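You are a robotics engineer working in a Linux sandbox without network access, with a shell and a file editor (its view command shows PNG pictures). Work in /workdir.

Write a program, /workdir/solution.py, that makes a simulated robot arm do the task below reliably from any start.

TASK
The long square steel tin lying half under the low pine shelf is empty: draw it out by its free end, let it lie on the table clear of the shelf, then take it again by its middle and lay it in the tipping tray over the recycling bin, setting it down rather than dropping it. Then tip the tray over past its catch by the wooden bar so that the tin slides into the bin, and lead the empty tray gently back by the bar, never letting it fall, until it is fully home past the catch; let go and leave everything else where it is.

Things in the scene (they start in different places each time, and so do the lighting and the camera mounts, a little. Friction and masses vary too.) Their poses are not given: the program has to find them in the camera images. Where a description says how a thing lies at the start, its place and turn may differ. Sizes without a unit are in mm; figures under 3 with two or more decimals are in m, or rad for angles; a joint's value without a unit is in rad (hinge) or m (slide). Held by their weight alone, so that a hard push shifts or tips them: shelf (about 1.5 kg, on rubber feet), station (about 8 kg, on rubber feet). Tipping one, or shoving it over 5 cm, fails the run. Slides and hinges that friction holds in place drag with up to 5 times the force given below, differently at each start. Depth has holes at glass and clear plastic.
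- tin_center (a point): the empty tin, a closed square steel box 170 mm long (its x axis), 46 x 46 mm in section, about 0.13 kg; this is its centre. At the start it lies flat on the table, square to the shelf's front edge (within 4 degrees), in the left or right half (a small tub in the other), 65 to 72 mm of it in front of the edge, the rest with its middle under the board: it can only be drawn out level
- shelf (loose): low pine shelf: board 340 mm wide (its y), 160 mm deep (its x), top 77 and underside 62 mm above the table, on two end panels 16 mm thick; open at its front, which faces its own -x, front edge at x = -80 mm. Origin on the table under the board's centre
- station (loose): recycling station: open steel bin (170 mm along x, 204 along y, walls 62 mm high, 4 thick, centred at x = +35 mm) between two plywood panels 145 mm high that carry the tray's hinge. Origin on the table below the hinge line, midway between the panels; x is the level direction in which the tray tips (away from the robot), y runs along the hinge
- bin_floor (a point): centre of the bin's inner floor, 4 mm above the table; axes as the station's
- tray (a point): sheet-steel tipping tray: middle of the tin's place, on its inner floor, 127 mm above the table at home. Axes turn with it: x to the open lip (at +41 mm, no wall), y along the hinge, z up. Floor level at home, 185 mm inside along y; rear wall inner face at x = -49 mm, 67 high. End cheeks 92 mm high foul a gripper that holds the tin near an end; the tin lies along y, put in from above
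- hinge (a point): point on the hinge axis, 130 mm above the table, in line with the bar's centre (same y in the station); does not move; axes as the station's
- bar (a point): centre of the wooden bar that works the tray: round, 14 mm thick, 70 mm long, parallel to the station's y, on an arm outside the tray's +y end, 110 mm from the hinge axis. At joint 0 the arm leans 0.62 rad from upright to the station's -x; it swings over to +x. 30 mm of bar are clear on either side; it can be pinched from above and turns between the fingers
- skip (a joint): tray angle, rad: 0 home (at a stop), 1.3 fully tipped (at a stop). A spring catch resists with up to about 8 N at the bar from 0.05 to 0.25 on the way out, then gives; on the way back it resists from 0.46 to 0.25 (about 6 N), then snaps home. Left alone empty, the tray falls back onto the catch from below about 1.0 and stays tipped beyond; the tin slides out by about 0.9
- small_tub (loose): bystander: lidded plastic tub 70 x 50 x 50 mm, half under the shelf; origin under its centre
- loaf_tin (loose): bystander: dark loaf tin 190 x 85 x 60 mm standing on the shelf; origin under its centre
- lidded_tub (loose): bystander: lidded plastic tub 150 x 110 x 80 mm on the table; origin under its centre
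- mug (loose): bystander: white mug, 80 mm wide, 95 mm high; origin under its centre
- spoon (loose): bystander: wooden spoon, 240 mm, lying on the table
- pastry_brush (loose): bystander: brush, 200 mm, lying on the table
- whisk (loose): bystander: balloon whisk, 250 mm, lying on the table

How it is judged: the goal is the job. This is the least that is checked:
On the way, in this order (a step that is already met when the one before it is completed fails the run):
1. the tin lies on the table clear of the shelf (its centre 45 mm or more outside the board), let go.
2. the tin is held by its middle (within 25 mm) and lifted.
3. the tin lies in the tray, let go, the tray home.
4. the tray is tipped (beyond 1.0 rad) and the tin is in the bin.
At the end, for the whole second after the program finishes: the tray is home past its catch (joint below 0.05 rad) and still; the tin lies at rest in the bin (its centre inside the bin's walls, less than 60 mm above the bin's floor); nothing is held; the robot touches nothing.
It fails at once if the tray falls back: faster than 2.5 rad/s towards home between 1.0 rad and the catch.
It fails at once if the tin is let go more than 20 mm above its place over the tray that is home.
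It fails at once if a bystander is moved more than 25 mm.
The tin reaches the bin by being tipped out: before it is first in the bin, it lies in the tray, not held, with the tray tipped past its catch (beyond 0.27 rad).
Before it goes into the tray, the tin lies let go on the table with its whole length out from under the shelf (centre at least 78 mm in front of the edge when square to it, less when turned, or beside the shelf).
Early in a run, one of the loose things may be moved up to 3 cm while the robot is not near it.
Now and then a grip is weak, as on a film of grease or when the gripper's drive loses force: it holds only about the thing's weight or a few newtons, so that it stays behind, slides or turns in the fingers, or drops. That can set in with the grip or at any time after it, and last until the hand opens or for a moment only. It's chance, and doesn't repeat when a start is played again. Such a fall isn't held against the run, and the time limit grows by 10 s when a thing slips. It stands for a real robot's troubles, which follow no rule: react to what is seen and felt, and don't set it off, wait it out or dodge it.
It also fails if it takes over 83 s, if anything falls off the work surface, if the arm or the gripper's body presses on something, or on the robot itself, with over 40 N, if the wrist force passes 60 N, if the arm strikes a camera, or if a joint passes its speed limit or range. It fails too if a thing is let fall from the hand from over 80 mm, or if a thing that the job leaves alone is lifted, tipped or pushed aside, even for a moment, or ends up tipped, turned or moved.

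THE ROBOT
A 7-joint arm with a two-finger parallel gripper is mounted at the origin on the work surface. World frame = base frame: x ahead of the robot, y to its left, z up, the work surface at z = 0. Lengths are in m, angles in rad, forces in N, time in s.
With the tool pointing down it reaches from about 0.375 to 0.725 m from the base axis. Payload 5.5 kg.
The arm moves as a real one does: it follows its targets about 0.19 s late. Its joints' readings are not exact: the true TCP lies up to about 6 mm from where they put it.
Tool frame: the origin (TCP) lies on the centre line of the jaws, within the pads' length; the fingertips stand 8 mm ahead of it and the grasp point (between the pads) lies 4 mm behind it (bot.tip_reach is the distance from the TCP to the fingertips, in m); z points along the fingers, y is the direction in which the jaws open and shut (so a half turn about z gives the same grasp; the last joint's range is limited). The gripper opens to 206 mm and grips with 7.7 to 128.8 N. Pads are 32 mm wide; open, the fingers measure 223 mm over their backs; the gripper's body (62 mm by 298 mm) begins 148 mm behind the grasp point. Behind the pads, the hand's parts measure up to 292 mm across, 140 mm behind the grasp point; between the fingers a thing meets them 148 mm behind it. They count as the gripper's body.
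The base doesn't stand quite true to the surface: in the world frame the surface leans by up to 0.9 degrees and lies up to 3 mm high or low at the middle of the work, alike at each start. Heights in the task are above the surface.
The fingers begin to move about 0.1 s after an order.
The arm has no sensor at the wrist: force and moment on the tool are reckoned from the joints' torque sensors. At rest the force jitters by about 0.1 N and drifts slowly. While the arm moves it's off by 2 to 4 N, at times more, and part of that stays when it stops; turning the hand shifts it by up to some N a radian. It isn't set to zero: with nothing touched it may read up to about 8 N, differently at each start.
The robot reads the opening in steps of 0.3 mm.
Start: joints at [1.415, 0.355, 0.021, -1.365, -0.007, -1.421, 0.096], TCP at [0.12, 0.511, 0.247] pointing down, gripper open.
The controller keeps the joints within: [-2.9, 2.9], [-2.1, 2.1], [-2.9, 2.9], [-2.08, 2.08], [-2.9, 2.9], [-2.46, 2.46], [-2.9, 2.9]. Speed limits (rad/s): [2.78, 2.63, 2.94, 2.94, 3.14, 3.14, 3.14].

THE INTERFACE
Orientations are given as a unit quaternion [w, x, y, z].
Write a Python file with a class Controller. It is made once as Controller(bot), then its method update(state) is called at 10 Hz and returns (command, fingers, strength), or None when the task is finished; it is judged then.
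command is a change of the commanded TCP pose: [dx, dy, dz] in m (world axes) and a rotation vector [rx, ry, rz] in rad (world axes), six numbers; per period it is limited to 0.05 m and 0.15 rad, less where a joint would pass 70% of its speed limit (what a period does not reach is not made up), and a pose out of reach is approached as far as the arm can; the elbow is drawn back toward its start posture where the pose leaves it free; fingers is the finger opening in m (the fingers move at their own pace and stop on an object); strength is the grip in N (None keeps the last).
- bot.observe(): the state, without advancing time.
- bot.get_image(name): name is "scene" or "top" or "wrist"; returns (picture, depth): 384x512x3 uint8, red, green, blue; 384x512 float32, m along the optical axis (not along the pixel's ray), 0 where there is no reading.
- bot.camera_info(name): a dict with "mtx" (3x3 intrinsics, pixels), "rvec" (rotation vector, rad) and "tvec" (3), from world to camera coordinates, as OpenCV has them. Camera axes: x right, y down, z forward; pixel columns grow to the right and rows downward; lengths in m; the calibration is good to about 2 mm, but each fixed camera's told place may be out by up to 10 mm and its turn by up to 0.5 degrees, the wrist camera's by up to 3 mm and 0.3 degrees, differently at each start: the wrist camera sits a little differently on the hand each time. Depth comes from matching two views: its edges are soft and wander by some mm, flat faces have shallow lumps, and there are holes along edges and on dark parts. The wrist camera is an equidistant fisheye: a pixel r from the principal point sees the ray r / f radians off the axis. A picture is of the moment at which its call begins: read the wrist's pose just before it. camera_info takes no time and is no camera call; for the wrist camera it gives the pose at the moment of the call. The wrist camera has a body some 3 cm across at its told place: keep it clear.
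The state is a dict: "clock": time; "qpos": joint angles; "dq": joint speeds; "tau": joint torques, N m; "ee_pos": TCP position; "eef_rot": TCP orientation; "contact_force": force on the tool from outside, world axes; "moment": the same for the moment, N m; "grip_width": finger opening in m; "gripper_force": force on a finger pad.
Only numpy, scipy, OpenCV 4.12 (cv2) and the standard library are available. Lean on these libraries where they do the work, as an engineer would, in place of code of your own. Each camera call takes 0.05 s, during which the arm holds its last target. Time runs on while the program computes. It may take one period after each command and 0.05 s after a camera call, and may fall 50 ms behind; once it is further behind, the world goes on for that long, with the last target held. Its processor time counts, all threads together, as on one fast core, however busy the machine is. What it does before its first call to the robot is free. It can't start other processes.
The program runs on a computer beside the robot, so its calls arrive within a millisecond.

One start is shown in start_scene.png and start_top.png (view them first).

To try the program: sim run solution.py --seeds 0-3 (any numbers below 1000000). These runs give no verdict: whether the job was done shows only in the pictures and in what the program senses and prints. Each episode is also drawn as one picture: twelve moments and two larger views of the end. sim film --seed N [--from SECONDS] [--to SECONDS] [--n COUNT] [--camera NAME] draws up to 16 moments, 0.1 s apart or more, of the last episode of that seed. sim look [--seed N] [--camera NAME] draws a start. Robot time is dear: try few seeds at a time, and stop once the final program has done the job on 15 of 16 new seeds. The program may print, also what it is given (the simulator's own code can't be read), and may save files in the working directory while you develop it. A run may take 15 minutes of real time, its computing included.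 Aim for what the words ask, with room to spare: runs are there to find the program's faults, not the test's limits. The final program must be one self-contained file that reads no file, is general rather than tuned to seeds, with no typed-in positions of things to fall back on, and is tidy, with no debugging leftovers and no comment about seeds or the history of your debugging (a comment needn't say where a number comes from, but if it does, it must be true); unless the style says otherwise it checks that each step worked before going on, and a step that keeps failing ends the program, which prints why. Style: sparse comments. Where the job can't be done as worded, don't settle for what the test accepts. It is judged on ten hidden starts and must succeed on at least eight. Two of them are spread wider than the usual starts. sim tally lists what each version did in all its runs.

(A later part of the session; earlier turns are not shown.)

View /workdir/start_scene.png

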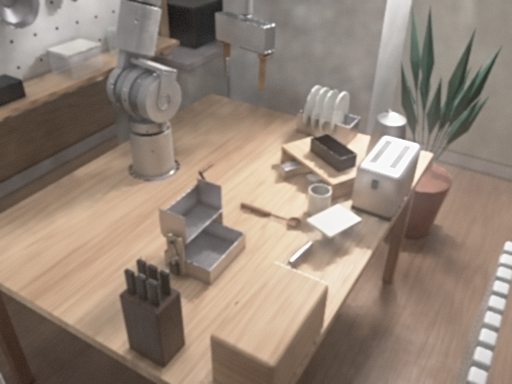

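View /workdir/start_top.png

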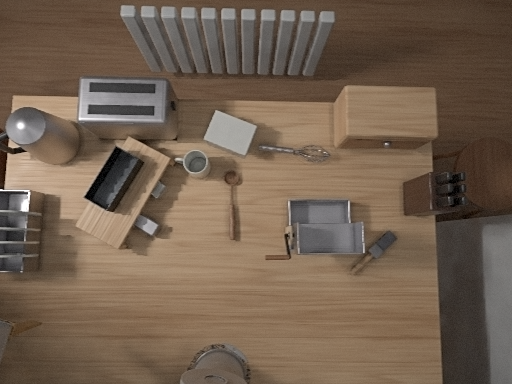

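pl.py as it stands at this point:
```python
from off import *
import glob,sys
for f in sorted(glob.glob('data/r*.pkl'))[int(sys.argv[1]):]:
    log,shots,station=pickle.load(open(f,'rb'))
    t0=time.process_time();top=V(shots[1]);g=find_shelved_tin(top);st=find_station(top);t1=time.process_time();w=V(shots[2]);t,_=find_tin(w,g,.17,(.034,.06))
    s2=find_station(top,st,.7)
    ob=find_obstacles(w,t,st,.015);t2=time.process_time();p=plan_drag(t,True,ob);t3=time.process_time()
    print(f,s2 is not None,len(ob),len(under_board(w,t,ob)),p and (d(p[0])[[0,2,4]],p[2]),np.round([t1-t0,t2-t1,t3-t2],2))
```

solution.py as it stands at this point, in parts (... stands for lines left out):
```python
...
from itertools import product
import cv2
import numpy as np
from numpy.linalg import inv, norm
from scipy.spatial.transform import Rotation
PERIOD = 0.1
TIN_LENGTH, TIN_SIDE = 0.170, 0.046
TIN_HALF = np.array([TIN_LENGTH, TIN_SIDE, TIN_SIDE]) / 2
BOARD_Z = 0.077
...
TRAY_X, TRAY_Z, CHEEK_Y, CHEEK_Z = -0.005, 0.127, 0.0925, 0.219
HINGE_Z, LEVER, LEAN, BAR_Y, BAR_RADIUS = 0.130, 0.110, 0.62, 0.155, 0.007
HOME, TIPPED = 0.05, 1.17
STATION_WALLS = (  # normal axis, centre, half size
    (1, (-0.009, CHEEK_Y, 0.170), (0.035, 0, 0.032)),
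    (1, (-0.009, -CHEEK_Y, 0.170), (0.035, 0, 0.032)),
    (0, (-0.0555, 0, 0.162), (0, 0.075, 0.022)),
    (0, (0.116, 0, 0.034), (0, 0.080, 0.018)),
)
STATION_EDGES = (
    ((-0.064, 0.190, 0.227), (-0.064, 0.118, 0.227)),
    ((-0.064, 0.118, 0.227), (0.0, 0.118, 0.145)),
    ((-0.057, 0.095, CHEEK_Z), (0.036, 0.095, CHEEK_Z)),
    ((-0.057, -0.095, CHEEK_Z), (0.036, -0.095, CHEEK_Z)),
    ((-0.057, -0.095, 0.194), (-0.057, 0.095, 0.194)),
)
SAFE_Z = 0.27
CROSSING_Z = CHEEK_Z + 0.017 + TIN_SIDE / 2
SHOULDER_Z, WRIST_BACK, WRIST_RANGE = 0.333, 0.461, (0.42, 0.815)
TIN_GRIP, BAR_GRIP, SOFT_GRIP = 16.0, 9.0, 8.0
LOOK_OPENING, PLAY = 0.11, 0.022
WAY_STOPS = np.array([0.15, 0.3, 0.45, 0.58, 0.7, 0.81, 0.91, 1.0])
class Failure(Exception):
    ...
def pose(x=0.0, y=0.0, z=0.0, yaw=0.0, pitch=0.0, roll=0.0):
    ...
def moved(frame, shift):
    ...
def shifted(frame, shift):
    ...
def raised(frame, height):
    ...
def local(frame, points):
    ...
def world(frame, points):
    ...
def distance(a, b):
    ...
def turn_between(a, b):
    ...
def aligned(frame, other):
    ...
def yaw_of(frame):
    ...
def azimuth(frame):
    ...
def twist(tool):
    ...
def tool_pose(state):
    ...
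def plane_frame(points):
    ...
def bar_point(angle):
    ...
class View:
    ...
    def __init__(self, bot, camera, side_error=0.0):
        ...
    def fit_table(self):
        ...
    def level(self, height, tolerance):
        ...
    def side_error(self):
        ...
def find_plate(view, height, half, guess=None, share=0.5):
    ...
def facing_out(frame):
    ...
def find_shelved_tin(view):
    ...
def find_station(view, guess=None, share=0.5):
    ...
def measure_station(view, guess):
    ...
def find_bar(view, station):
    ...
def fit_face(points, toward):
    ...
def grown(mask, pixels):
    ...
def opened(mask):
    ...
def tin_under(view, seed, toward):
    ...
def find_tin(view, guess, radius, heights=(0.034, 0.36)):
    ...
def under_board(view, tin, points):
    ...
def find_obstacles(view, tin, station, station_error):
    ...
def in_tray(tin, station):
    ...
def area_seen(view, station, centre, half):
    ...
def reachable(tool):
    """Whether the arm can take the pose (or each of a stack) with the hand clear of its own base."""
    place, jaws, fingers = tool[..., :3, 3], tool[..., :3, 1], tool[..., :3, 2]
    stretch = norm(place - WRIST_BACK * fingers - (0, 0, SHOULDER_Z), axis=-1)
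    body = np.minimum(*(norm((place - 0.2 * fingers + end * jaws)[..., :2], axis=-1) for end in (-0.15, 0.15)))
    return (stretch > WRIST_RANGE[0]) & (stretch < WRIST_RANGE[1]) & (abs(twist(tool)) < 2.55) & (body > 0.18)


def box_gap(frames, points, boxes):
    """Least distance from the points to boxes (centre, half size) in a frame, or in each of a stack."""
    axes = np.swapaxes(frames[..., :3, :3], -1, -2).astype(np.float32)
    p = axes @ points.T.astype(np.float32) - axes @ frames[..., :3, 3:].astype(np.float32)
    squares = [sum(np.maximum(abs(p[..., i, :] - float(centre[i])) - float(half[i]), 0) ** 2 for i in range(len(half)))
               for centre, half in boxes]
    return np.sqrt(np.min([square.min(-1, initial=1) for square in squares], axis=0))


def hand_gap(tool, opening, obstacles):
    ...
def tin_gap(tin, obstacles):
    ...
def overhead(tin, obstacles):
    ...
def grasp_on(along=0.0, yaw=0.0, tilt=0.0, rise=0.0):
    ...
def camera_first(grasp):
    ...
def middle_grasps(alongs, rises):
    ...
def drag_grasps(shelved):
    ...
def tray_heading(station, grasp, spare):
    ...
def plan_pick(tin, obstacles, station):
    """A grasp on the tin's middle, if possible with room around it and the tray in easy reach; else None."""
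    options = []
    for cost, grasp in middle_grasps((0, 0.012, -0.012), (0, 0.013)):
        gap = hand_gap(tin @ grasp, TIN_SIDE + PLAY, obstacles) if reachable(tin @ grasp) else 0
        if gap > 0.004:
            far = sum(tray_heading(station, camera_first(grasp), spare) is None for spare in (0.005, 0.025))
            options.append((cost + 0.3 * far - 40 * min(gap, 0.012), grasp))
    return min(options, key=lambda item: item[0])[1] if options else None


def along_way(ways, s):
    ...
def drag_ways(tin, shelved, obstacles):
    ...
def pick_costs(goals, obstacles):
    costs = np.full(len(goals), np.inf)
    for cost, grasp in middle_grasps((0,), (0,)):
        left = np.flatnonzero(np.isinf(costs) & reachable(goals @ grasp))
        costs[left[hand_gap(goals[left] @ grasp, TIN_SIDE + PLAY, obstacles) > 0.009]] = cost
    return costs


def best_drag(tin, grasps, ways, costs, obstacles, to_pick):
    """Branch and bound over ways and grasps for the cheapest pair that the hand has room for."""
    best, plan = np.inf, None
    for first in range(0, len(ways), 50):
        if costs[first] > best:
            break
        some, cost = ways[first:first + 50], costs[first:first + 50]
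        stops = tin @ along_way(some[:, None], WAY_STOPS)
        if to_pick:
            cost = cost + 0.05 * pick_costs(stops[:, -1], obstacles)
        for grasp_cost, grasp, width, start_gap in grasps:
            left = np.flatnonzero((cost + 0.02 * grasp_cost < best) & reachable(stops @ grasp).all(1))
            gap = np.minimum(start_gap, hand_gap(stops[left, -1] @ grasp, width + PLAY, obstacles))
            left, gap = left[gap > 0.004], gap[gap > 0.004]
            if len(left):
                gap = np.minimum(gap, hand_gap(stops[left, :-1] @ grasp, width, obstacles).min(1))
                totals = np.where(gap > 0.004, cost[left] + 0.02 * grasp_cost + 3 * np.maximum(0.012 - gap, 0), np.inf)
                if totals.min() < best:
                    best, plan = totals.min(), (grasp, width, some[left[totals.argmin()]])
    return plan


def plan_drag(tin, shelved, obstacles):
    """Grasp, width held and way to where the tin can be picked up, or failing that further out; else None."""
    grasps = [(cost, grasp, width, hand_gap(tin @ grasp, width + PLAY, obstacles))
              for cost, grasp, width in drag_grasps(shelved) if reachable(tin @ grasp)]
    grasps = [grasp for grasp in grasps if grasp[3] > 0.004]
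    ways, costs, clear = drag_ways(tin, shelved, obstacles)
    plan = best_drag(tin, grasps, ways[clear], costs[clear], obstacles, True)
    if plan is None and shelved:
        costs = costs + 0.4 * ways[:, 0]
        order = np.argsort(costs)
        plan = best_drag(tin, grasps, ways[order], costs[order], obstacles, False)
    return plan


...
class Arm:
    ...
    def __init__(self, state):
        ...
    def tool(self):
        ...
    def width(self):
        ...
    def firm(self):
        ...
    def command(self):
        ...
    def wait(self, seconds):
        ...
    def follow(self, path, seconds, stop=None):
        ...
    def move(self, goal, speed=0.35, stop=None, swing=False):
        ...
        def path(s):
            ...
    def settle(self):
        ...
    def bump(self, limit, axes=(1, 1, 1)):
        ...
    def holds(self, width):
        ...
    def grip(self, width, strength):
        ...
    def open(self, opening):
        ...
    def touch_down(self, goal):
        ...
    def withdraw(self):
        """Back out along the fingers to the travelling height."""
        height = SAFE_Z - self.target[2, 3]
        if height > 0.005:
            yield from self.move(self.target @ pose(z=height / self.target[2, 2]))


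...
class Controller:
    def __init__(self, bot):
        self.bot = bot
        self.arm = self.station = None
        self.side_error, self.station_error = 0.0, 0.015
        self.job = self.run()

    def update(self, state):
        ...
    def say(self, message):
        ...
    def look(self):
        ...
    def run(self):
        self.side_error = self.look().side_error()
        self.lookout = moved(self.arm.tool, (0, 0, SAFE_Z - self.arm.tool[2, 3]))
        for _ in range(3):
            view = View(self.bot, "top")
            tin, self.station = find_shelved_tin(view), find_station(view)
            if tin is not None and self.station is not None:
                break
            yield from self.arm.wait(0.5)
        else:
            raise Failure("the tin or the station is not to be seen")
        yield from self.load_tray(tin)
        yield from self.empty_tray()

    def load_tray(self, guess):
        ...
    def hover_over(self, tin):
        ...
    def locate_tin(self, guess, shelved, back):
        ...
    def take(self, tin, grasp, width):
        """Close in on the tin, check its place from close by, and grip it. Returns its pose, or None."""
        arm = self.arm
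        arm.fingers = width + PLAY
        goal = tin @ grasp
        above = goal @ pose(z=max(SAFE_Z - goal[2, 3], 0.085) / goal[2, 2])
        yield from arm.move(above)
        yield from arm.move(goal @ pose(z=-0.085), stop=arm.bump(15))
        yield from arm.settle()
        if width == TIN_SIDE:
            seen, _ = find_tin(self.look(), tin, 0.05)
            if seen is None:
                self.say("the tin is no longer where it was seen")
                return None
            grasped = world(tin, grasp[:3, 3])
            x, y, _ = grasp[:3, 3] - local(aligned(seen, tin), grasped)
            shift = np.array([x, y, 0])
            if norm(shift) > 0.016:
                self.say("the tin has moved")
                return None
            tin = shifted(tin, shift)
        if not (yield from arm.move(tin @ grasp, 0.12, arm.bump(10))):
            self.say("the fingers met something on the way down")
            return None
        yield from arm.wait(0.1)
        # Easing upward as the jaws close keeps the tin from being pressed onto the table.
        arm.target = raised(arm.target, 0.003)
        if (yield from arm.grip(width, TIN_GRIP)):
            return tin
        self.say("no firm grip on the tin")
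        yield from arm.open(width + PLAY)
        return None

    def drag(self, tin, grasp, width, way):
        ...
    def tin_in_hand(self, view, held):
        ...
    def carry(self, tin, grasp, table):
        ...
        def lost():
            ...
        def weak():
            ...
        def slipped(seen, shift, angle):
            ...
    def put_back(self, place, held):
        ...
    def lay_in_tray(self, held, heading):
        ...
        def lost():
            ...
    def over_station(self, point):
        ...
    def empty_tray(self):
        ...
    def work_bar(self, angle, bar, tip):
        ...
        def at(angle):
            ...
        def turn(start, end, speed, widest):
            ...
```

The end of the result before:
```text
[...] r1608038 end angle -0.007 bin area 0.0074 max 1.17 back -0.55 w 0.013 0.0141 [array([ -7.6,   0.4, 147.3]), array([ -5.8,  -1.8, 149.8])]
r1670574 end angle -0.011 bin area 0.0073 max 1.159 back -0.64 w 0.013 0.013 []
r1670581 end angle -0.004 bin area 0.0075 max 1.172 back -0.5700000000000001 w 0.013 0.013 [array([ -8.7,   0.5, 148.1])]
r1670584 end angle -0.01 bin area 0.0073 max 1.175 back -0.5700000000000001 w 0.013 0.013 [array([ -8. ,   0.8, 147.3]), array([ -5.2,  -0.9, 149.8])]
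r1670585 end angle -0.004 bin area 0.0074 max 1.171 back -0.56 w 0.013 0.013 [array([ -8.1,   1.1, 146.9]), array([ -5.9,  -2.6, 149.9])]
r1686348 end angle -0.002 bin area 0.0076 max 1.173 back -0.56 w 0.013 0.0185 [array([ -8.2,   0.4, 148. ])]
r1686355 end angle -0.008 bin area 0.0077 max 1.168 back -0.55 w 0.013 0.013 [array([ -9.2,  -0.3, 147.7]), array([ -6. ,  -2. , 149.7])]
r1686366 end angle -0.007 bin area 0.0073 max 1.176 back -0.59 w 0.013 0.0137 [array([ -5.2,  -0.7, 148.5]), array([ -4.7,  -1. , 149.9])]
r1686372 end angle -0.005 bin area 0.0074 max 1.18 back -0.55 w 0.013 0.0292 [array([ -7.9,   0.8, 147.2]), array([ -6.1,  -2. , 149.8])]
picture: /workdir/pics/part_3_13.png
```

```bash
cd /workdir; python3 - <<'E'
s=open('solution.py').read()
def rep(a,b,n=1):
    global s
    assert s.count(a)==n,(a,s.count(a)); s=s.replace(a,b)
rep('''def box_gap(''','''def backed_out(tool):
    """The pose (or each of a stack) drawn back along the fingers to the travelling height."""
    tool = tool.copy()
    tool[..., :3, 3] += tool[..., :3, 2] * np.maximum(SAFE_Z - tool[..., 2, 3:], 0) / tool[..., 2, 2:3]
    return tool


def approachable(tool):
    return reachable(tool) & reachable(backed_out(tool))


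def box_gap(''')
rep("if reachable(tin @ grasp) else 0","if approachable(tin @ grasp) else 0")
rep("np.isinf(costs) & reachable(goals @ grasp)","np.isinf(costs) & approachable(goals @ grasp)")
rep("in drag_grasps(shelved) if reachable(tin @ grasp)]","in drag_grasps(shelved) if approachable(tin @ grasp)]")
rep('''            left = np.flatnonzero((cost + 0.02 * grasp_cost < best) & reachable(stops @ grasp).all(1))
            gap = np.minimum(start_gap, hand_gap(stops[left, -1] @ grasp, width + PLAY, obstacles))
''','''            tools, total = stops @ grasp, cost + 0.02 * grasp_cost
            left = np.flatnonzero((total < best) & reachable(tools).all(1) & approachable(tools[:, -1]))
            gap = np.minimum(start_gap, hand_gap(tools[left, -1], width + PLAY, obstacles))
''')
rep("hand_gap(stops[left, :-1] @ grasp, width, obstacles)","hand_gap(tools[left, :-1], width, obstacles)")
rep("cost[left] + 0.02 * grasp_cost + 3 *","total[left] + 3 *")
rep('''        """Back out along the fingers to the travelling height."""
        height = SAFE_Z - self.target[2, 3]
        if height > 0.005:
            yield from self.move(self.target @ pose(z=height / self.target[2, 2]))
''','''        if self.target[2, 3] < SAFE_Z - 0.005:
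            yield from self.move(backed_out(self.target))
''')
rep('''        goal = tin @ grasp
        above = goal @ pose(z=max(SAFE_Z - goal[2, 3], 0.085) / goal[2, 2])
        yield from arm.move(above)
        yield from arm.move(goal @ pose(z=-0.085), stop=arm.bump(15))
''','''        close_by = tin @ grasp @ pose(z=-0.085)
        yield from arm.move(backed_out(close_by))
        if not (yield from arm.move(close_by, stop=arm.bump(15))):
            self.say("the hand met something on the way down")
            return None
''')
rep("self.arm = self.station = None","self.arm = self.station = self.lookout = None")
rep("moved(self.arm.tool, (0, 0, SAFE_Z - self.arm.tool[2, 3]))","backed_out(self.arm.tool)")
open('solution.py','w').write(s)
E
export OMP_NUM_THREADS=1 OPENBLAS_NUM_THREADS=1; python3 syn.py 1.3 300; python3 pl.py -9; cat solution.py
```

```text
drags {-1: 4, 1: 292, 2: 3, 3: 1} time [0.1371 0.3204 0.4101 3.1946] no heading 0 +90 5
failed [17, 52, 89, 165]
data/r1608038_17726.pkl True 1738 140 (array([-0.066, -0.003,  0.2  ]), array([-0.128, -0.03 ,  0.   ,  3.   ])) [0.58 0.12 0.43]
data/r1670574_23218.pkl True 3237 140 (array([-0.076 ,  0.0136,  0.6   ]), array([-0.112,  0.015,  0.6  ,  1.   ])) [0.56 0.11 2.  ]
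data/r1670581_23228.pkl True 1965 140 (array([-0.066, -0.006,  0.   ]), array([-0.128, -0.015,  0.   ,  3.   ])) [0.55 0.11 0.29]
data/r1670584_23222.pkl True 2720 140 (array([-0.066 , -0.0037,  0.15  ]), array([-0.12,  0.06, -0.15,  1.  ])) [0.5  0.11 0.29]
data/r1670585_23223.pkl True 2263 150 (array([-0.066 , -0.0037,  0.15  ]), array([-0.128,  0.   ,  0.   ,  3.   ])) [0.57 0.11 0.24]
data/r1686348_29235.pkl True 1298 130 (array([-0.066 , -0.0037,  0.15  ]), array([-0.128, -0.03 ,  0.   ,  3.   ])) [0.58 0.11 0.24]
data/r1686355_29227.pkl True 3020 140 (array([-0.066, -0.006,  0.   ]), array([-0.128,  0.   ,  0.   ,  1.   ])) [0.57 0.12 0.41]
data/r1686366_29229.pkl True 2410 130 (array([-0.066, -0.006,  0.   ]), array([-0.128, -0.015,  0.   ,  3.   ])) [0.51 0.08 0.14]
data/r1686372_29233.pkl True 2732 150 (array([-0.066 , -0.0037,  0.15  ]), array([-0.088, -0.045,  0.   ,  1.   ])) [0.44 0.09 3.04]
"""Draw the tin from under the shelf, lay it in the tray, tip it into the bin, lead the tray home."""
from itertools import product

import cv2
import numpy as np
from numpy.linalg import inv, norm
from scipy.spatial.transform import Rotation

PERIOD = 0.1
TIN_LENGTH, TIN_SIDE = 0.170, 0.046
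TIN_HALF = np.array([TIN_LENGTH, TIN_SIDE, TIN_SIDE]) / 2
BOARD_Z = 0.077

# Station frame
TRAY_X, TRAY_Z, CHEEK_Y, CHEEK_Z = -0.005, 0.127, 0.0925, 0.219
HINGE_Z, LEVER, LEAN, BAR_Y, BAR_RADIUS = 0.130, 0.110, 0.62, 0.155, 0.007
HOME, TIPPED = 0.05, 1.17
STATION_WALLS = (  # normal axis, centre, half size
    (1, (-0.009, CHEEK_Y, 0.170), (0.035, 0, 0.032)),
    (1, (-0.009, -CHEEK_Y, 0.170), (0.035, 0, 0.032)),
    (0, (-0.0555, 0, 0.162), (0, 0.075, 0.022)),
    (0, (0.116, 0, 0.034), (0, 0.080, 0.018)),
)
STATION_EDGES = (
    ((-0.064, 0.190, 0.227), (-0.064, 0.118, 0.227)),
    ((-0.064, 0.118, 0.227), (0.0, 0.118, 0.145)),
    ((-0.057, 0.095, CHEEK_Z), (0.036, 0.095, CHEEK_Z)),
    ((-0.057, -0.095, CHEEK_Z), (0.036, -0.095, CHEEK_Z)),
    ((-0.057, -0.095, 0.194), (-0.057, 0.095, 0.194)),
)

SAFE_Z = 0.27
CROSSING_Z = CHEEK_Z + 0.017 + TIN_SIDE / 2
SHOULDER_Z, WRIST_BACK, WRIST_RANGE = 0.333, 0.461, (0.42, 0.815)
TIN_GRIP, BAR_GRIP, SOFT_GRIP = 16.0, 9.0, 8.0
LOOK_OPENING, PLAY = 0.11, 0.022
WAY_STOPS = np.array([0.15, 0.3, 0.45, 0.58, 0.7, 0.81, 0.91, 1.0])


class Failure(Exception):
    pass


def pose(x=0.0, y=0.0, z=0.0, yaw=0.0, pitch=0.0, roll=0.0):
    frame = np.eye(4)
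    frame[:3, :3] = Rotation.from_euler("ZYX", [yaw, pitch, roll]).as_matrix()
    frame[:3, 3] = x, y, z
    return frame


def moved(frame, shift):
    frame = frame.copy()
    frame[:3, 3] += shift
    return frame


def shifted(frame, shift):
    return moved(frame, frame[:3, :3] @ shift)


def raised(frame, height):
    return moved(frame, (0, 0, height))


def local(frame, points):
    return (points - frame[:3, 3]) @ frame[:3, :3]


def world(frame, points):
    return points @ frame[:3, :3].T + frame[:3, 3]


def distance(a, b):
    return norm(a[:3, 3] - b[:3, 3])


def turn_between(a, b):
    return Rotation.from_matrix(b[:3, :3] @ a[:3, :3].T).as_rotvec()


def aligned(frame, other):
    """The frame, turned end for end if its x axis opposes the other's."""
    return frame if frame[:3, 0] @ other[:3, 0] >= 0 else frame @ pose(yaw=np.pi)


def yaw_of(frame):
    return np.arctan2(frame[..., 1, 0], frame[..., 0, 0])


def azimuth(frame):
    return np.arctan2(frame[..., 1, 3], frame[..., 0, 3])


def twist(tool):
    """Heading of the hand relative to the arm, which the last joint has to provide."""
    return (yaw_of(tool) - azimuth(tool) + np.pi) % (2 * np.pi) - np.pi


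def tool_pose(state):
    tool = pose(*state["ee_pos"])
    tool[:3, :3] = Rotation.from_quat(np.roll(state["eef_rot"], -1)).as_matrix()
    return tool


def plane_frame(points):
    """Frame on the plane through the points: z up, x along their longest extent."""
    centre = points.mean(0)
    axes = np.linalg.eigh(np.cov((points - centre).T))[1]
    x, z = axes[:, 2], axes[:, 0] * np.sign(axes[2, 0])
    frame = pose(*centre)
    frame[:3, :3] = np.c_[x, np.cross(z, x), z]
    return frame


def bar_point(angle):
    return np.array([LEVER * np.sin(angle - LEAN), BAR_Y, HINGE_Z + LEVER * np.cos(angle - LEAN)])


# ---------------------------------------------------------------- perception

class View:
    """One depth picture as world points, with the table's plane and without the hand."""

    def __init__(self, bot, camera, side_error=0.0):
        state, info = bot.observe(), bot.camera_info(camera)
        depth = cv2.medianBlur(bot.get_image(camera)[1], 3)
        k = np.asarray(info["mtx"])
        v, u = np.indices(depth.shape)
        x, y = (u - k[0, 2]) / k[0, 0], (v - k[1, 2]) / k[1, 1]
        if camera == "wrist":
            r = np.hypot(x, y) + 1e-9
            x, y = x * np.tan(r) / r, y * np.tan(r) / r
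        rotation = cv2.Rodrigues(np.asarray(info["rvec"], float))[0]
        self.tool, self.opening = tool_pose(state), state["grip_width"]
        self.eye = -np.ravel(info["tvec"]) @ rotation - side_error * self.tool[:3, 1]
        self.rays = np.dstack([x, y, np.ones_like(x)]) @ rotation
        self.points = self.eye + self.rays * depth[..., None]
        self.valid = depth > 0
        self.noise = 0.0035 if camera == "wrist" else 0.006
        if camera == "wrist":
            x, y, z = np.moveaxis(local(self.tool, self.points), -1, 0)
            fingers = (abs(x) < 0.022) & (abs(abs(y) - self.opening / 2 - 0.007) < 0.009) & (z < 0.012)
            hand = self.valid & (fingers | ((z < -0.11) & (abs(x) < 0.06)))
            self.valid &= ~grown(hand, 3)
        self.smooth = self.valid & (cv2.morphologyEx(depth, cv2.MORPH_GRADIENT, np.ones((3, 3))) < 0.018)
        self.table = self.fit_table()
        self.height = (self.points - self.table[:3, 3]) @ self.table[:3, 2]

    def fit_table(self):
        p = self.points[::3, ::3][self.smooth[::3, ::3]]
        p = p[(abs(p[:, 2]) < 0.04) & (norm(p[:, :2], axis=1) < 0.85)]
        if len(p) < 300:
            raise Failure("the table is not in view")
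        rows = np.c_[p[:, :2], np.ones(len(p))]
        fit = np.array([0, 0, np.median(p[:, 2])])
        for tolerance in (0.02, 0.008, 0.004, 0.003):
            near = abs(rows @ fit - p[:, 2]) < tolerance
            fit = np.linalg.lstsq(rows[near], p[near, 2], rcond=None)[0]
        return pose(z=fit[2], pitch=-fit[0], roll=fit[1])

    def level(self, height, tolerance):
        return self.points[self.valid & (abs(self.height - height) < tolerance)]

    def side_error(self):
        """How far off the jaws' centre line the wrist camera sees the middle of the two pads."""
        x, y, z = local(self.tool, self.points.reshape(-1, 3)).T
        pads = (abs(x) < 0.01) & (abs(z + 0.035) < 0.025) & (abs(abs(y) - self.opening / 2) < 0.007)
        left, right = y[pads & (y < 0)], y[pads & (y > 0)]
        return (np.median(left) + np.median(right)) / 2 if min(len(left), len(right)) > 30 else 0.0


def find_plate(view, height, half, guess=None, share=0.5):
    """Frame on the table under a level rectangle, of which `share` must show, by template matching."""
    cell, border = 0.004, 0.02
    if guess is None:
        centre, spans, yaws = (0.45, 0.0), (0.42, 0.72), np.arange(0, np.pi, 0.06)
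    else:
        centre, spans, yaws = guess[:2, 3], (0.18, 0.18), yaw_of(guess) + np.arange(-0.3, 0.31, 0.03)
    edges = [np.arange(c - span, c + span, cell) for c, span in zip(centre, spans)]
    p = local(view.table, view.level(height, view.noise + 0.002))
    grid = (np.histogram2d(p[:, 0], p[:, 1], edges)[0] > 0).astype(np.float32)
    n = int((norm(half) + border) / cell)
    a, b = np.mgrid[-n:n + 1, -n:n + 1] * cell
    best, frame = share * 4 * half[0] * half[1] / cell ** 2, None
    for yaw in yaws:
        u, v = a * np.cos(yaw) + b * np.sin(yaw), b * np.cos(yaw) - a * np.sin(yaw)
        outside = np.maximum(abs(u) - half[0], abs(v) - half[1])
        kernel = (2.0 * (outside < 0) - (outside < border)).astype(np.float32)
        _, score, _, (j, i) = cv2.minMaxLoc(cv2.filter2D(grid, -1, kernel, borderType=cv2.BORDER_CONSTANT))
        if score > best:
            best, frame = score, view.table @ pose(edges[0][i] + cell / 2, edges[1][j] + cell / 2, yaw=yaw)
    return frame


def facing_out(frame):
    return frame if frame[:2, 0] @ frame[:2, 3] > 0 else frame @ pose(yaw=np.pi)


def find_shelved_tin(view):
    """Rough pose of the tin at the shelf's front, its x axis pointing under the board."""
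    shelf = find_plate(view, BOARD_Z, (0.08, 0.17))
    if shelf is None:
        return None
    points = view.level(TIN_SIDE, 0.008)
    for side in (facing_out(shelf), facing_out(shelf) @ pose(yaw=np.pi)):
        x, y, _ = local(side, points).T
        out = (abs(x + 0.128) < 0.015) & (abs(y) < 0.135)
        if out.sum() > 30:
            return side @ pose(-0.063, np.median(y[out]), TIN_SIDE / 2)
    return None


def find_station(view, guess=None, share=0.5):
    """Rough station frame, from the tray's floor."""
    floor = find_plate(view, TRAY_Z, (0.045, CHEEK_Y), guess, share)
    if floor is None:
        return None
    return (facing_out(floor) if guess is None else floor) @ pose(0.004 - TRAY_X)


def measure_station(view, guess):
    """Station frame fitted to the walls of tray and bin."""
    station = find_station(view, guess, 0.4)
    if station is None:
        return None
    points = view.points[view.valid & (view.height > 0.012) & (view.height < 0.21)]
    points = points[norm(points[:, :2] - station[:2, 3], axis=1) < 0.16]
    for tolerance in (0.02, 0.012, 0.006, 0.004, 0.003):
        p = local(station, points)
        rows, errors, seen = [], [], [0, 0]
        for axis, centre, half in STATION_WALLS:
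            q = p[np.all(abs(p - centre) < np.add(half, tolerance * np.eye(3)[axis]), axis=1)]
            arm = q[:, 0] if axis else -q[:, 1]
            rows.append(np.c_[np.tile(np.eye(2)[axis], (len(q), 1)), arm])
            errors.append(q[:, axis] - centre[axis])
            seen[axis] += len(q)
        if min(seen) < 100:
            return None
        x, y, yaw = np.linalg.lstsq(np.vstack(rows), np.concatenate(errors), rcond=None)[0]
        station = station @ pose(x, y, yaw=yaw)
    floor = local(station, view.level(TRAY_Z, 0.006))
    return station @ pose(z=np.median(floor[np.all(abs(floor[:, :2]) < (0.04, 0.08), axis=1), 2]) - TRAY_Z)


def find_bar(view, station):
    """Tray angle, and the bar's centre in the station frame."""
    p = local(station, view.points[view.smooth & (view.height > 0.19)])
    p = p[(abs(p[:, 1] - BAR_Y) < 0.022) & (abs(np.hypot(p[:, 0], p[:, 2] - HINGE_Z) - LEVER) < 0.02)]
    if len(p) < 40:
        return None, None
    section = p[:, ::2]
    centre = np.median(section, axis=0) - (0, 0.8 * BAR_RADIUS)
    for _ in range(5):
        spokes = section - centre
        radii = norm(spokes, axis=1)
        near = abs(radii - BAR_RADIUS) < 0.003
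        centre += np.linalg.lstsq(spokes[near] / radii[near, None], radii[near] - BAR_RADIUS, rcond=None)[0]
    return LEAN + np.arctan2(centre[0], centre[1] - HINGE_Z), np.array([centre[0], BAR_Y, centre[1]])


def fit_face(points, toward):
    """Frame on the middle of a flat strip, x along it (`toward` if in doubt); its length and width."""
    frame = plane_frame(points)
    ahead = toward @ frame[:3, :3]
    if np.ptp(local(frame, points)[:, 0]) < 0.072:
        frame = frame @ pose(yaw=np.arctan2(ahead[1], ahead[0]))
    elif ahead[0] < 0:
        frame = frame @ pose(yaw=np.pi)
    for _ in range(3):
        x, y, _ = local(frame, points).T
        slices = np.array_split(np.argsort(x), 14)[1:-1]
        sides = np.array([np.percentile(y[part], (2, 98)) for part in slices])
        along, middle, widths = np.array([x[part].mean() for part in slices]), sides.mean(1), np.ptp(sides, axis=1)
        full = widths > np.percentile(widths, 75) - 0.003
        slope, offset = np.polyfit(along[full], middle[full], 1)
        frame = frame @ pose(y=offset, yaw=np.arctan(slope))
    low, high = np.percentile(local(frame, points)[:, 0], (0.3, 99.7))
    return frame @ pose((low + high) / 2), high - low, np.median(widths[full]) / 0.96


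def grown(mask, pixels):
    return cv2.dilate(mask.astype(np.uint8), np.ones((2 * pixels + 1,) * 2)) > 0


def opened(mask):
    return cv2.morphologyEx(mask.astype(np.uint8), cv2.MORPH_OPEN, np.ones((3, 3)))


def tin_under(view, seed, toward):
    """Pose of the tin whose top the seed pixels show, and whether all of it shows; else None."""
    points = view.points[seed]
    across, along = sorted(cv2.minAreaRect(points[:, :2].astype(np.float32))[1])
    if not (0.02 < across < 0.065 and along > 0.03):
        return None
    plane = plane_frame(points)
    off_plane = (view.points - plane[:3, 3]) @ plane[:3, 2]
    top = opened(view.valid & grown(seed, 5) & (abs(off_plane) < view.noise)) > 0
    if top.sum() < 80:
        return None
    face, length, width = fit_face(view.points[top], toward)
    if abs(width - TIN_SIDE) > 0.008 or not 0.032 < length < TIN_LENGTH + 0.012:
        return None

    # The surroundings fall away at the tin's real edges, but not where something hides it.
    rim = grown(top, 6) & ~grown(top, 3)
    drops = (view.valid & (off_plane < -0.008))[rim]
    if drops.sum() < 0.55 * view.valid[rim].sum():
        return None
    whole = length > TIN_LENGTH - 0.008
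    if not whole:
        rays = view.rays[rim] @ face[:3, :3]
        eye = local(face, view.eye)
        x, y, _ = (eye - eye[2] * rays / rays[:, 2:]).T
        ends = [drops[(sign * x > 0) & (abs(y) < 0.015)] for sign in (-1, 1)]
        ends = [end.mean() if len(end) > 10 else 0 for end in ends]
        if max(ends) < 0.6:
            return None
        face = face @ pose(yaw=np.pi * (ends[1] > ends[0])) @ pose((TIN_LENGTH - length) / 2)
    if face[:3, 2] @ view.table[:3, 2] > np.cos(0.03) and abs(np.median(view.height[top]) - TIN_SIDE) < 0.005:
        face = view.table @ pose(*local(view.table, face[:3, 3])[:2], np.median(view.height[top]), yaw_of(face))
    return face @ pose(z=-TIN_SIDE / 2), whole


def find_tin(view, guess, radius, heights=(0.034, 0.36)):
    """The tin near the guess and whether all of it shows; if not, its x axis points to the hidden end."""
    blurred = cv2.blur(view.points.astype(np.float32), (3, 3))
    normals = np.cross(cv2.Sobel(blurred, -1, 1, 0, ksize=5), cv2.Sobel(blurred, -1, 0, 1, ksize=5))
    upward = view.smooth & (abs(normals[..., 2]) > 0.72 * norm(normals, axis=-1))
    upward &= (view.height > heights[0]) & (view.height < heights[1])
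< truncated lines 341-679 >
...withdraw(self):
        if self.target[2, 3] < SAFE_Z - 0.005:
            yield from self.move(backed_out(self.target))


# ---------------------------------------------------------------------- task

class Controller:
    def __init__(self, bot):
        self.bot = bot
        self.arm = self.station = self.lookout = None
        self.side_error, self.station_error = 0.0, 0.015
        self.job = self.run()

    def update(self, state):
        self.arm = self.arm or Arm(state)
        self.arm.state = state
        try:
            next(self.job)
        except StopIteration:
            return None
        except Failure as failure:
            print(f"Stopped: {failure}.")
            return None
        return self.arm.command()

    def say(self, message):
        print(f"{self.arm.state['clock']:5.1f} s  {message}")

    def look(self):
        return View(self.bot, "wrist", self.side_error)

    def run(self):
        self.side_error = self.look().side_error()
        self.lookout = backed_out(self.arm.tool)
        for _ in range(3):
            view = View(self.bot, "top")
            tin, self.station = find_shelved_tin(view), find_station(view)
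            if tin is not None and self.station is not None:
                break
            yield from self.arm.wait(0.5)
        else:
            raise Failure("the tin or the station is not to be seen")
        yield from self.load_tray(tin)
        yield from self.empty_tray()

    def load_tray(self, guess):
        shelved = True
        for attempt in range(8):
            # The first look also has to cover the table that the tin will be drawn across.
            view, tin, whole = yield from self.locate_tin(guess, shelved, 0.09 if attempt == 0 else 0.0)
            if in_tray(tin, self.station):
                return
            if self.station_error:
                station = find_station(View(self.bot, "top"), self.station, 0.7)
                self.station = self.station if station is None else station
            obstacles = find_obstacles(view, tin, self.station, self.station_error)
            on_table = local(view.table, tin[:3, 3])[2] < TIN_SIDE
            covered = on_table and tin_gap(tin, obstacles[overhead(tin, obstacles)]) < 0.007
            shelved = (shelved and covered) or (on_table and not whole)
            pick = None if shelved or covered else plan_pick(tin, obstacles, self.station)
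            if pick is not None:
                guess = yield from self.carry(tin, pick, view.table)
                if guess is None:
                    return
                continue
            drag = plan_drag(tin, shelved, obstacles) if on_table else None
            if drag is None:
                raise Failure("there is no room to take the tin where it lies")
            guess = yield from self.drag(tin, *drag)
        raise Failure("the tin could not be brought into the tray in eight grasps")

    def hover_over(self, tin):
        """Put the wrist camera over the tin, and look."""
        tool = pose(*tin[:2, 3], SAFE_Z, yaw_of(tin), roll=np.pi)
        if abs(twist(tool)) > 2.2:
            tool = tool @ pose(yaw=np.pi)
        tool = tool @ pose(-0.08)
        radius = norm(tool[:2, 3])
        tool[:2, 3] *= np.clip(radius, 0.35, 0.66) / radius
        yield from self.arm.withdraw()
        self.arm.fingers = LOOK_OPENING
        yield from self.arm.move(tool, 0.45, swing=True)
        yield from self.arm.settle()
        return self.look()

    def locate_tin(self, guess, shelved, back):
        """Look down on the tin; when it is not near the guess, ask the top camera with the arm aside."""
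        radius, heights = (0.17, (0.034, 0.06)) if shelved else (0.35, (0.034, 0.3))
        for attempt in range(4):
            view = yield from self.hover_over(guess @ pose(-back))
            tin, whole = find_tin(view, guess, radius, heights)
            if tin is None:
                yield from self.arm.move(self.lookout, 0.45, swing=True)
                yield from self.arm.wait(0.3)
                view = View(self.bot, "top")
                tin = find_shelved_tin(view) if shelved else find_tin(view, guess, 0.7, heights)[0]
            elif shelved or norm(tin[:2, 3] - guess[:2, 3]) < 0.06 and (whole or attempt > 0):
                return view, tin, whole
            guess = guess if tin is None else tin
        raise Failure("the tin is not to be found")

    def take(self, tin, grasp, width):
        """Close in on the tin, check its place from close by, and grip it. Returns its pose, or None."""
        arm = self.arm
        arm.fingers = width + PLAY
        close_by = tin @ grasp @ pose(z=-0.085)
        yield from arm.move(backed_out(close_by))
        if not (yield from arm.move(close_by, stop=arm.bump(15))):
            self.say("the hand met something on the way down")
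            return None
        yield from arm.settle()
        if width == TIN_SIDE:
            seen, _ = find_tin(self.look(), tin, 0.05)
            if seen is None:
                self.say("the tin is no longer where it was seen")
                return None
            grasped = world(tin, grasp[:3, 3])
            x, y, _ = grasp[:3, 3] - local(aligned(seen, tin), grasped)
            shift = np.array([x, y, 0])
            if norm(shift) > 0.016:
                self.say("the tin has moved")
                return None
            tin = shifted(tin, shift)
        if not (yield from arm.move(tin @ grasp, 0.12, arm.bump(10))):
            self.say("the fingers met something on the way down")
            return None
        yield from arm.wait(0.1)
        # Easing upward as the jaws close keeps the tin from being pressed onto the table.
        arm.target = raised(arm.target, 0.003)
        if (yield from arm.grip(width, TIN_GRIP)):
            return tin
        self.say("no firm grip on the tin")
        yield from arm.open(width + PLAY)
        return None

    def drag(self, tin, grasp, width, way):
        """Draw the tin along just off the table and let go. Returns where it should now lie."""
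        arm = self.arm
        taken = yield from self.take(tin, grasp, width)
        if taken is None:
            return tin
        self.say("drawing the tin clear")
        bump, lift = arm.bump(10, (1, 1, 0)), 0.005
        yield from arm.move(raised(taken @ grasp, lift))
        seconds = 0.6 + (norm(way[:2]) + 0.1 * abs(way[2])) / 0.09
        if not (yield from arm.follow(lambda s: raised(taken @ along_way(way, s) @ grasp, lift), seconds,
                                      lambda: bump() or not (arm.holds(width) and arm.firm))):
            self.say("the tin has caught or the grip has failed")
        yield from arm.wait(0.3)
        if arm.holds(width):
            yield from arm.touch_down(raised(arm.target, -lift))
        yield from arm.open(width + PLAY)
        return arm.target @ inv(grasp)

    def tin_in_hand(self, view, held):
        """The tin's pose in the tool frame; between the pads it can only slide and pitch."""
        if not self.arm.holds(TIN_SIDE):
            return None
        tin, _ = find_tin(view, view.tool @ held, 0.05)
        if tin is None:
            return None
        seen = aligned(inv(view.tool) @ tin, held)
        return pose(seen[0, 3], 0, seen[2, 3], pitch=np.arctan2(-seen[2, 0], seen[0, 0]), roll=np.pi)

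    def carry(self, tin, grasp, table):
        """Take the tin by its middle to the tray. Returns None when done, else where to look for it."""
        arm = self.arm
        taken = yield from self.take(tin, grasp, TIN_SIDE)
        if taken is None:
            return tin
        start, held = taken @ grasp, inv(camera_first(grasp))

        def lost():
            return not arm.holds(TIN_SIDE)

        def weak():
            return lost() or not arm.firm

        def slipped(seen, shift, angle):
            return seen is None or distance(seen, held) > shift or norm(turn_between(seen, held)) > angle

        self.say("lifting the tin by its middle")
        yield from arm.move(raised(start, 0.03), stop=lost)
        yield from arm.wait(0.2)
        seen = self.tin_in_hand(self.look(), held)
        if weak() or slipped(seen, 0.007, 0.06):
            self.say("the tin slips: putting it back")
            return (yield from self.put_back(taken, held if seen is None else seen))

        # Coming from behind the station keeps the tin away from the open bin.
        held = seen
        height = CROSSING_Z + 0.012
        high = raised(start, max(0.03, height - local(table, taken[:3, 3])[2]))
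        heading = tray_heading(self.station, inv(held), 0.025) or tray_heading(self.station, inv(held), 0) or -np.pi / 2
        hover = self.station @ pose(-0.125, 0, height, heading) @ pose(-0.04) @ inv(held)
        hover[2, 3] = high[2, 3]
        if (yield from arm.move(high, stop=weak)) and (yield from arm.move(hover, 0.4, weak, swing=True)):
            for _ in range(3):
                yield from arm.settle()
                view = self.look()
                seen = self.tin_in_hand(view, held)
                if weak() or slipped(seen, 0.03, 0.25):
                    break
                held, station = seen, measure_station(view, self.station)
                if station is not None:
                    self.station, self.station_error = station, 0.0
                    if (yield from self.lay_in_tray(held, heading)):
                        return None
                if lost() or not (yield from arm.move(hover, stop=lost)):
                    break
        if not lost():
            self.say("the tin cannot go into the tray as it is held: putting it back")
            back = raised(start, arm.target[2, 3] - start[2, 3])
            if (yield from arm.move(back, 0.4, lost, swing=True)):
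                return (yield from self.put_back(taken, held if seen is None else seen))
        self.say("the tin has slipped out")
        fallen = arm.tool @ held
        yield from arm.wait(0.4)
        return fallen

    def put_back(self, place, held):
        arm = self.arm
        if arm.holds(TIN_SIDE):
            lowest = world(arm.target @ held, np.array(list(product((-1, 1), repeat=3))) * TIN_HALF)[:, 2].min()
            goal = raised(arm.target, place[2, 3] - TIN_SIDE / 2 - lowest)
            bump = arm.bump(8)
            if (yield from arm.move(raised(goal, 0.004), 0.2, lambda: bump() or not arm.holds(TIN_SIDE))):
                yield from arm.wait(0.2)
                yield from arm.touch_down(goal)
        yield from arm.open(TIN_SIDE + PLAY)
        return place

    def lay_in_tray(self, held, heading):
        arm = self.arm
        goal = self.station @ pose(TRAY_X, 0, TRAY_Z + TIN_SIDE / 2, heading) @ inv(held)
        above = self.station @ pose(TRAY_X, 0, CROSSING_Z, heading) @ inv(held)

        def lost():
            return not arm.holds(TIN_SIDE)

        if not (yield from arm.move(above, 0.25, lost)):
            return False
        yield from arm.settle()
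        bump = arm.bump(7)
        if (yield from arm.move(raised(goal, 0.005), 0.12, lambda: lost() or bump())):
            yield from arm.wait(0.2)
            yield from arm.touch_down(goal)
        if not lost():
            view = self.look()
            seen = self.tin_in_hand(view, held)
            if in_tray(view.tool @ (held if seen is None else seen), self.station):
                yield from arm.open(TIN_SIDE + 0.014)
                yield from arm.move(above)
                self.say("the tin is laid in the tray")
                return True
        yield from arm.move(raised(above, 0.015), 0.2)
        return False

    def over_station(self, point):
        return self.station @ pose(*point, yaw=-np.pi / 2, roll=np.pi)

    def empty_tray(self):
        arm = self.arm
        tipped = touched = False
        for _ in range(6):
            yield from arm.withdraw()
            arm.fingers = 0.08
            yield from arm.move(self.over_station((0.02 if touched else bar_point(0)[0], BAR_Y + 0.035, SAFE_Z)))
            yield from arm.settle()
            view = self.look()
            angle, bar = find_bar(view, self.station)
            if bar is None:
                continue
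            if not touched and angle < 0.2:
                # The tray is still at its stop, so the bar tells exactly where the hinge is.
                self.station = self.station @ pose(*(bar - bar_point(0.0)))
                angle, bar = 0.0, bar_point(0.0)
            if angle < HOME:
                if area_seen(view, self.station, (TRAY_X, 0, TRAY_Z + TIN_SIDE), (0.045, 0.08, 0.008)) > 0.002:
                    angle, tipped = 0.0, False
                elif not touched:
                    raise Failure("the tin is not in the tray")
                elif area_seen(view, self.station, (0.035, 0, 0.05), (0.075, 0.088, 0.008)) < 0.0005:
                    raise Failure("the tray is home and empty, but the tin is not to be seen in the bin")
                else:
                    self.say("the tin is in the bin and the tray is home")
                    return
            touched = True
            tipped |= yield from self.work_bar(angle, bar, not tipped)
        raise Failure("the tray could not be emptied and brought home in five tries")

    def work_bar(self, angle, bar, tip):
        """Pinch the bar, tip the tray if asked, lead it home and let go. True if it was tipped."""
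        arm = self.arm
        offset = bar - bar_point(angle) - (0, 0, 0.016)

        def at(angle):
            return self.over_station(bar_point(angle) + offset)

        def turn(start, end, speed, widest):
            bump = arm.bump(40)
            return arm.follow(lambda s: at(start + s * (end - start)), max(0.6, 1.5 * abs(end - start) / speed),
                              lambda: bump() or not BAR_RADIUS < arm.width < widest)

        arm.fingers = 0.045
        yield from arm.move(raised(at(angle), SAFE_Z - 0.01 - at(angle)[2, 3]))
        if not (yield from arm.move(at(angle), 0.12, arm.bump(10))):
            self.say("the fingers met something on the way to the bar")
            return False
        yield from arm.settle()
        tipped = False
        sound = yield from arm.grip(2 * BAR_RADIUS, BAR_GRIP)
        if sound and tip:
            self.say("tipping the tray")
            tipped = yield from turn(angle, TIPPED, 0.7, 0.026)
            x = (local(self.station, arm.target[:3, 3]) - offset)[0]
            angle = LEAN + np.arcsin(np.clip(x / LEVER, -1, 1))
            yield from arm.wait(0.8 if tipped else 0.2)
            # Only a tray that is right over may be let go for a new grip.
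            sound = arm.firm or not tipped
        if sound:
            self.say("leading the tray home")
            yield from turn(angle, 0.0, 0.55, np.inf)
            yield from arm.wait(0.3)
        else:
            self.say("no firm grip on the bar")
        yield from arm.open(max(0.045, arm.width + 0.015))
        return tipped
```

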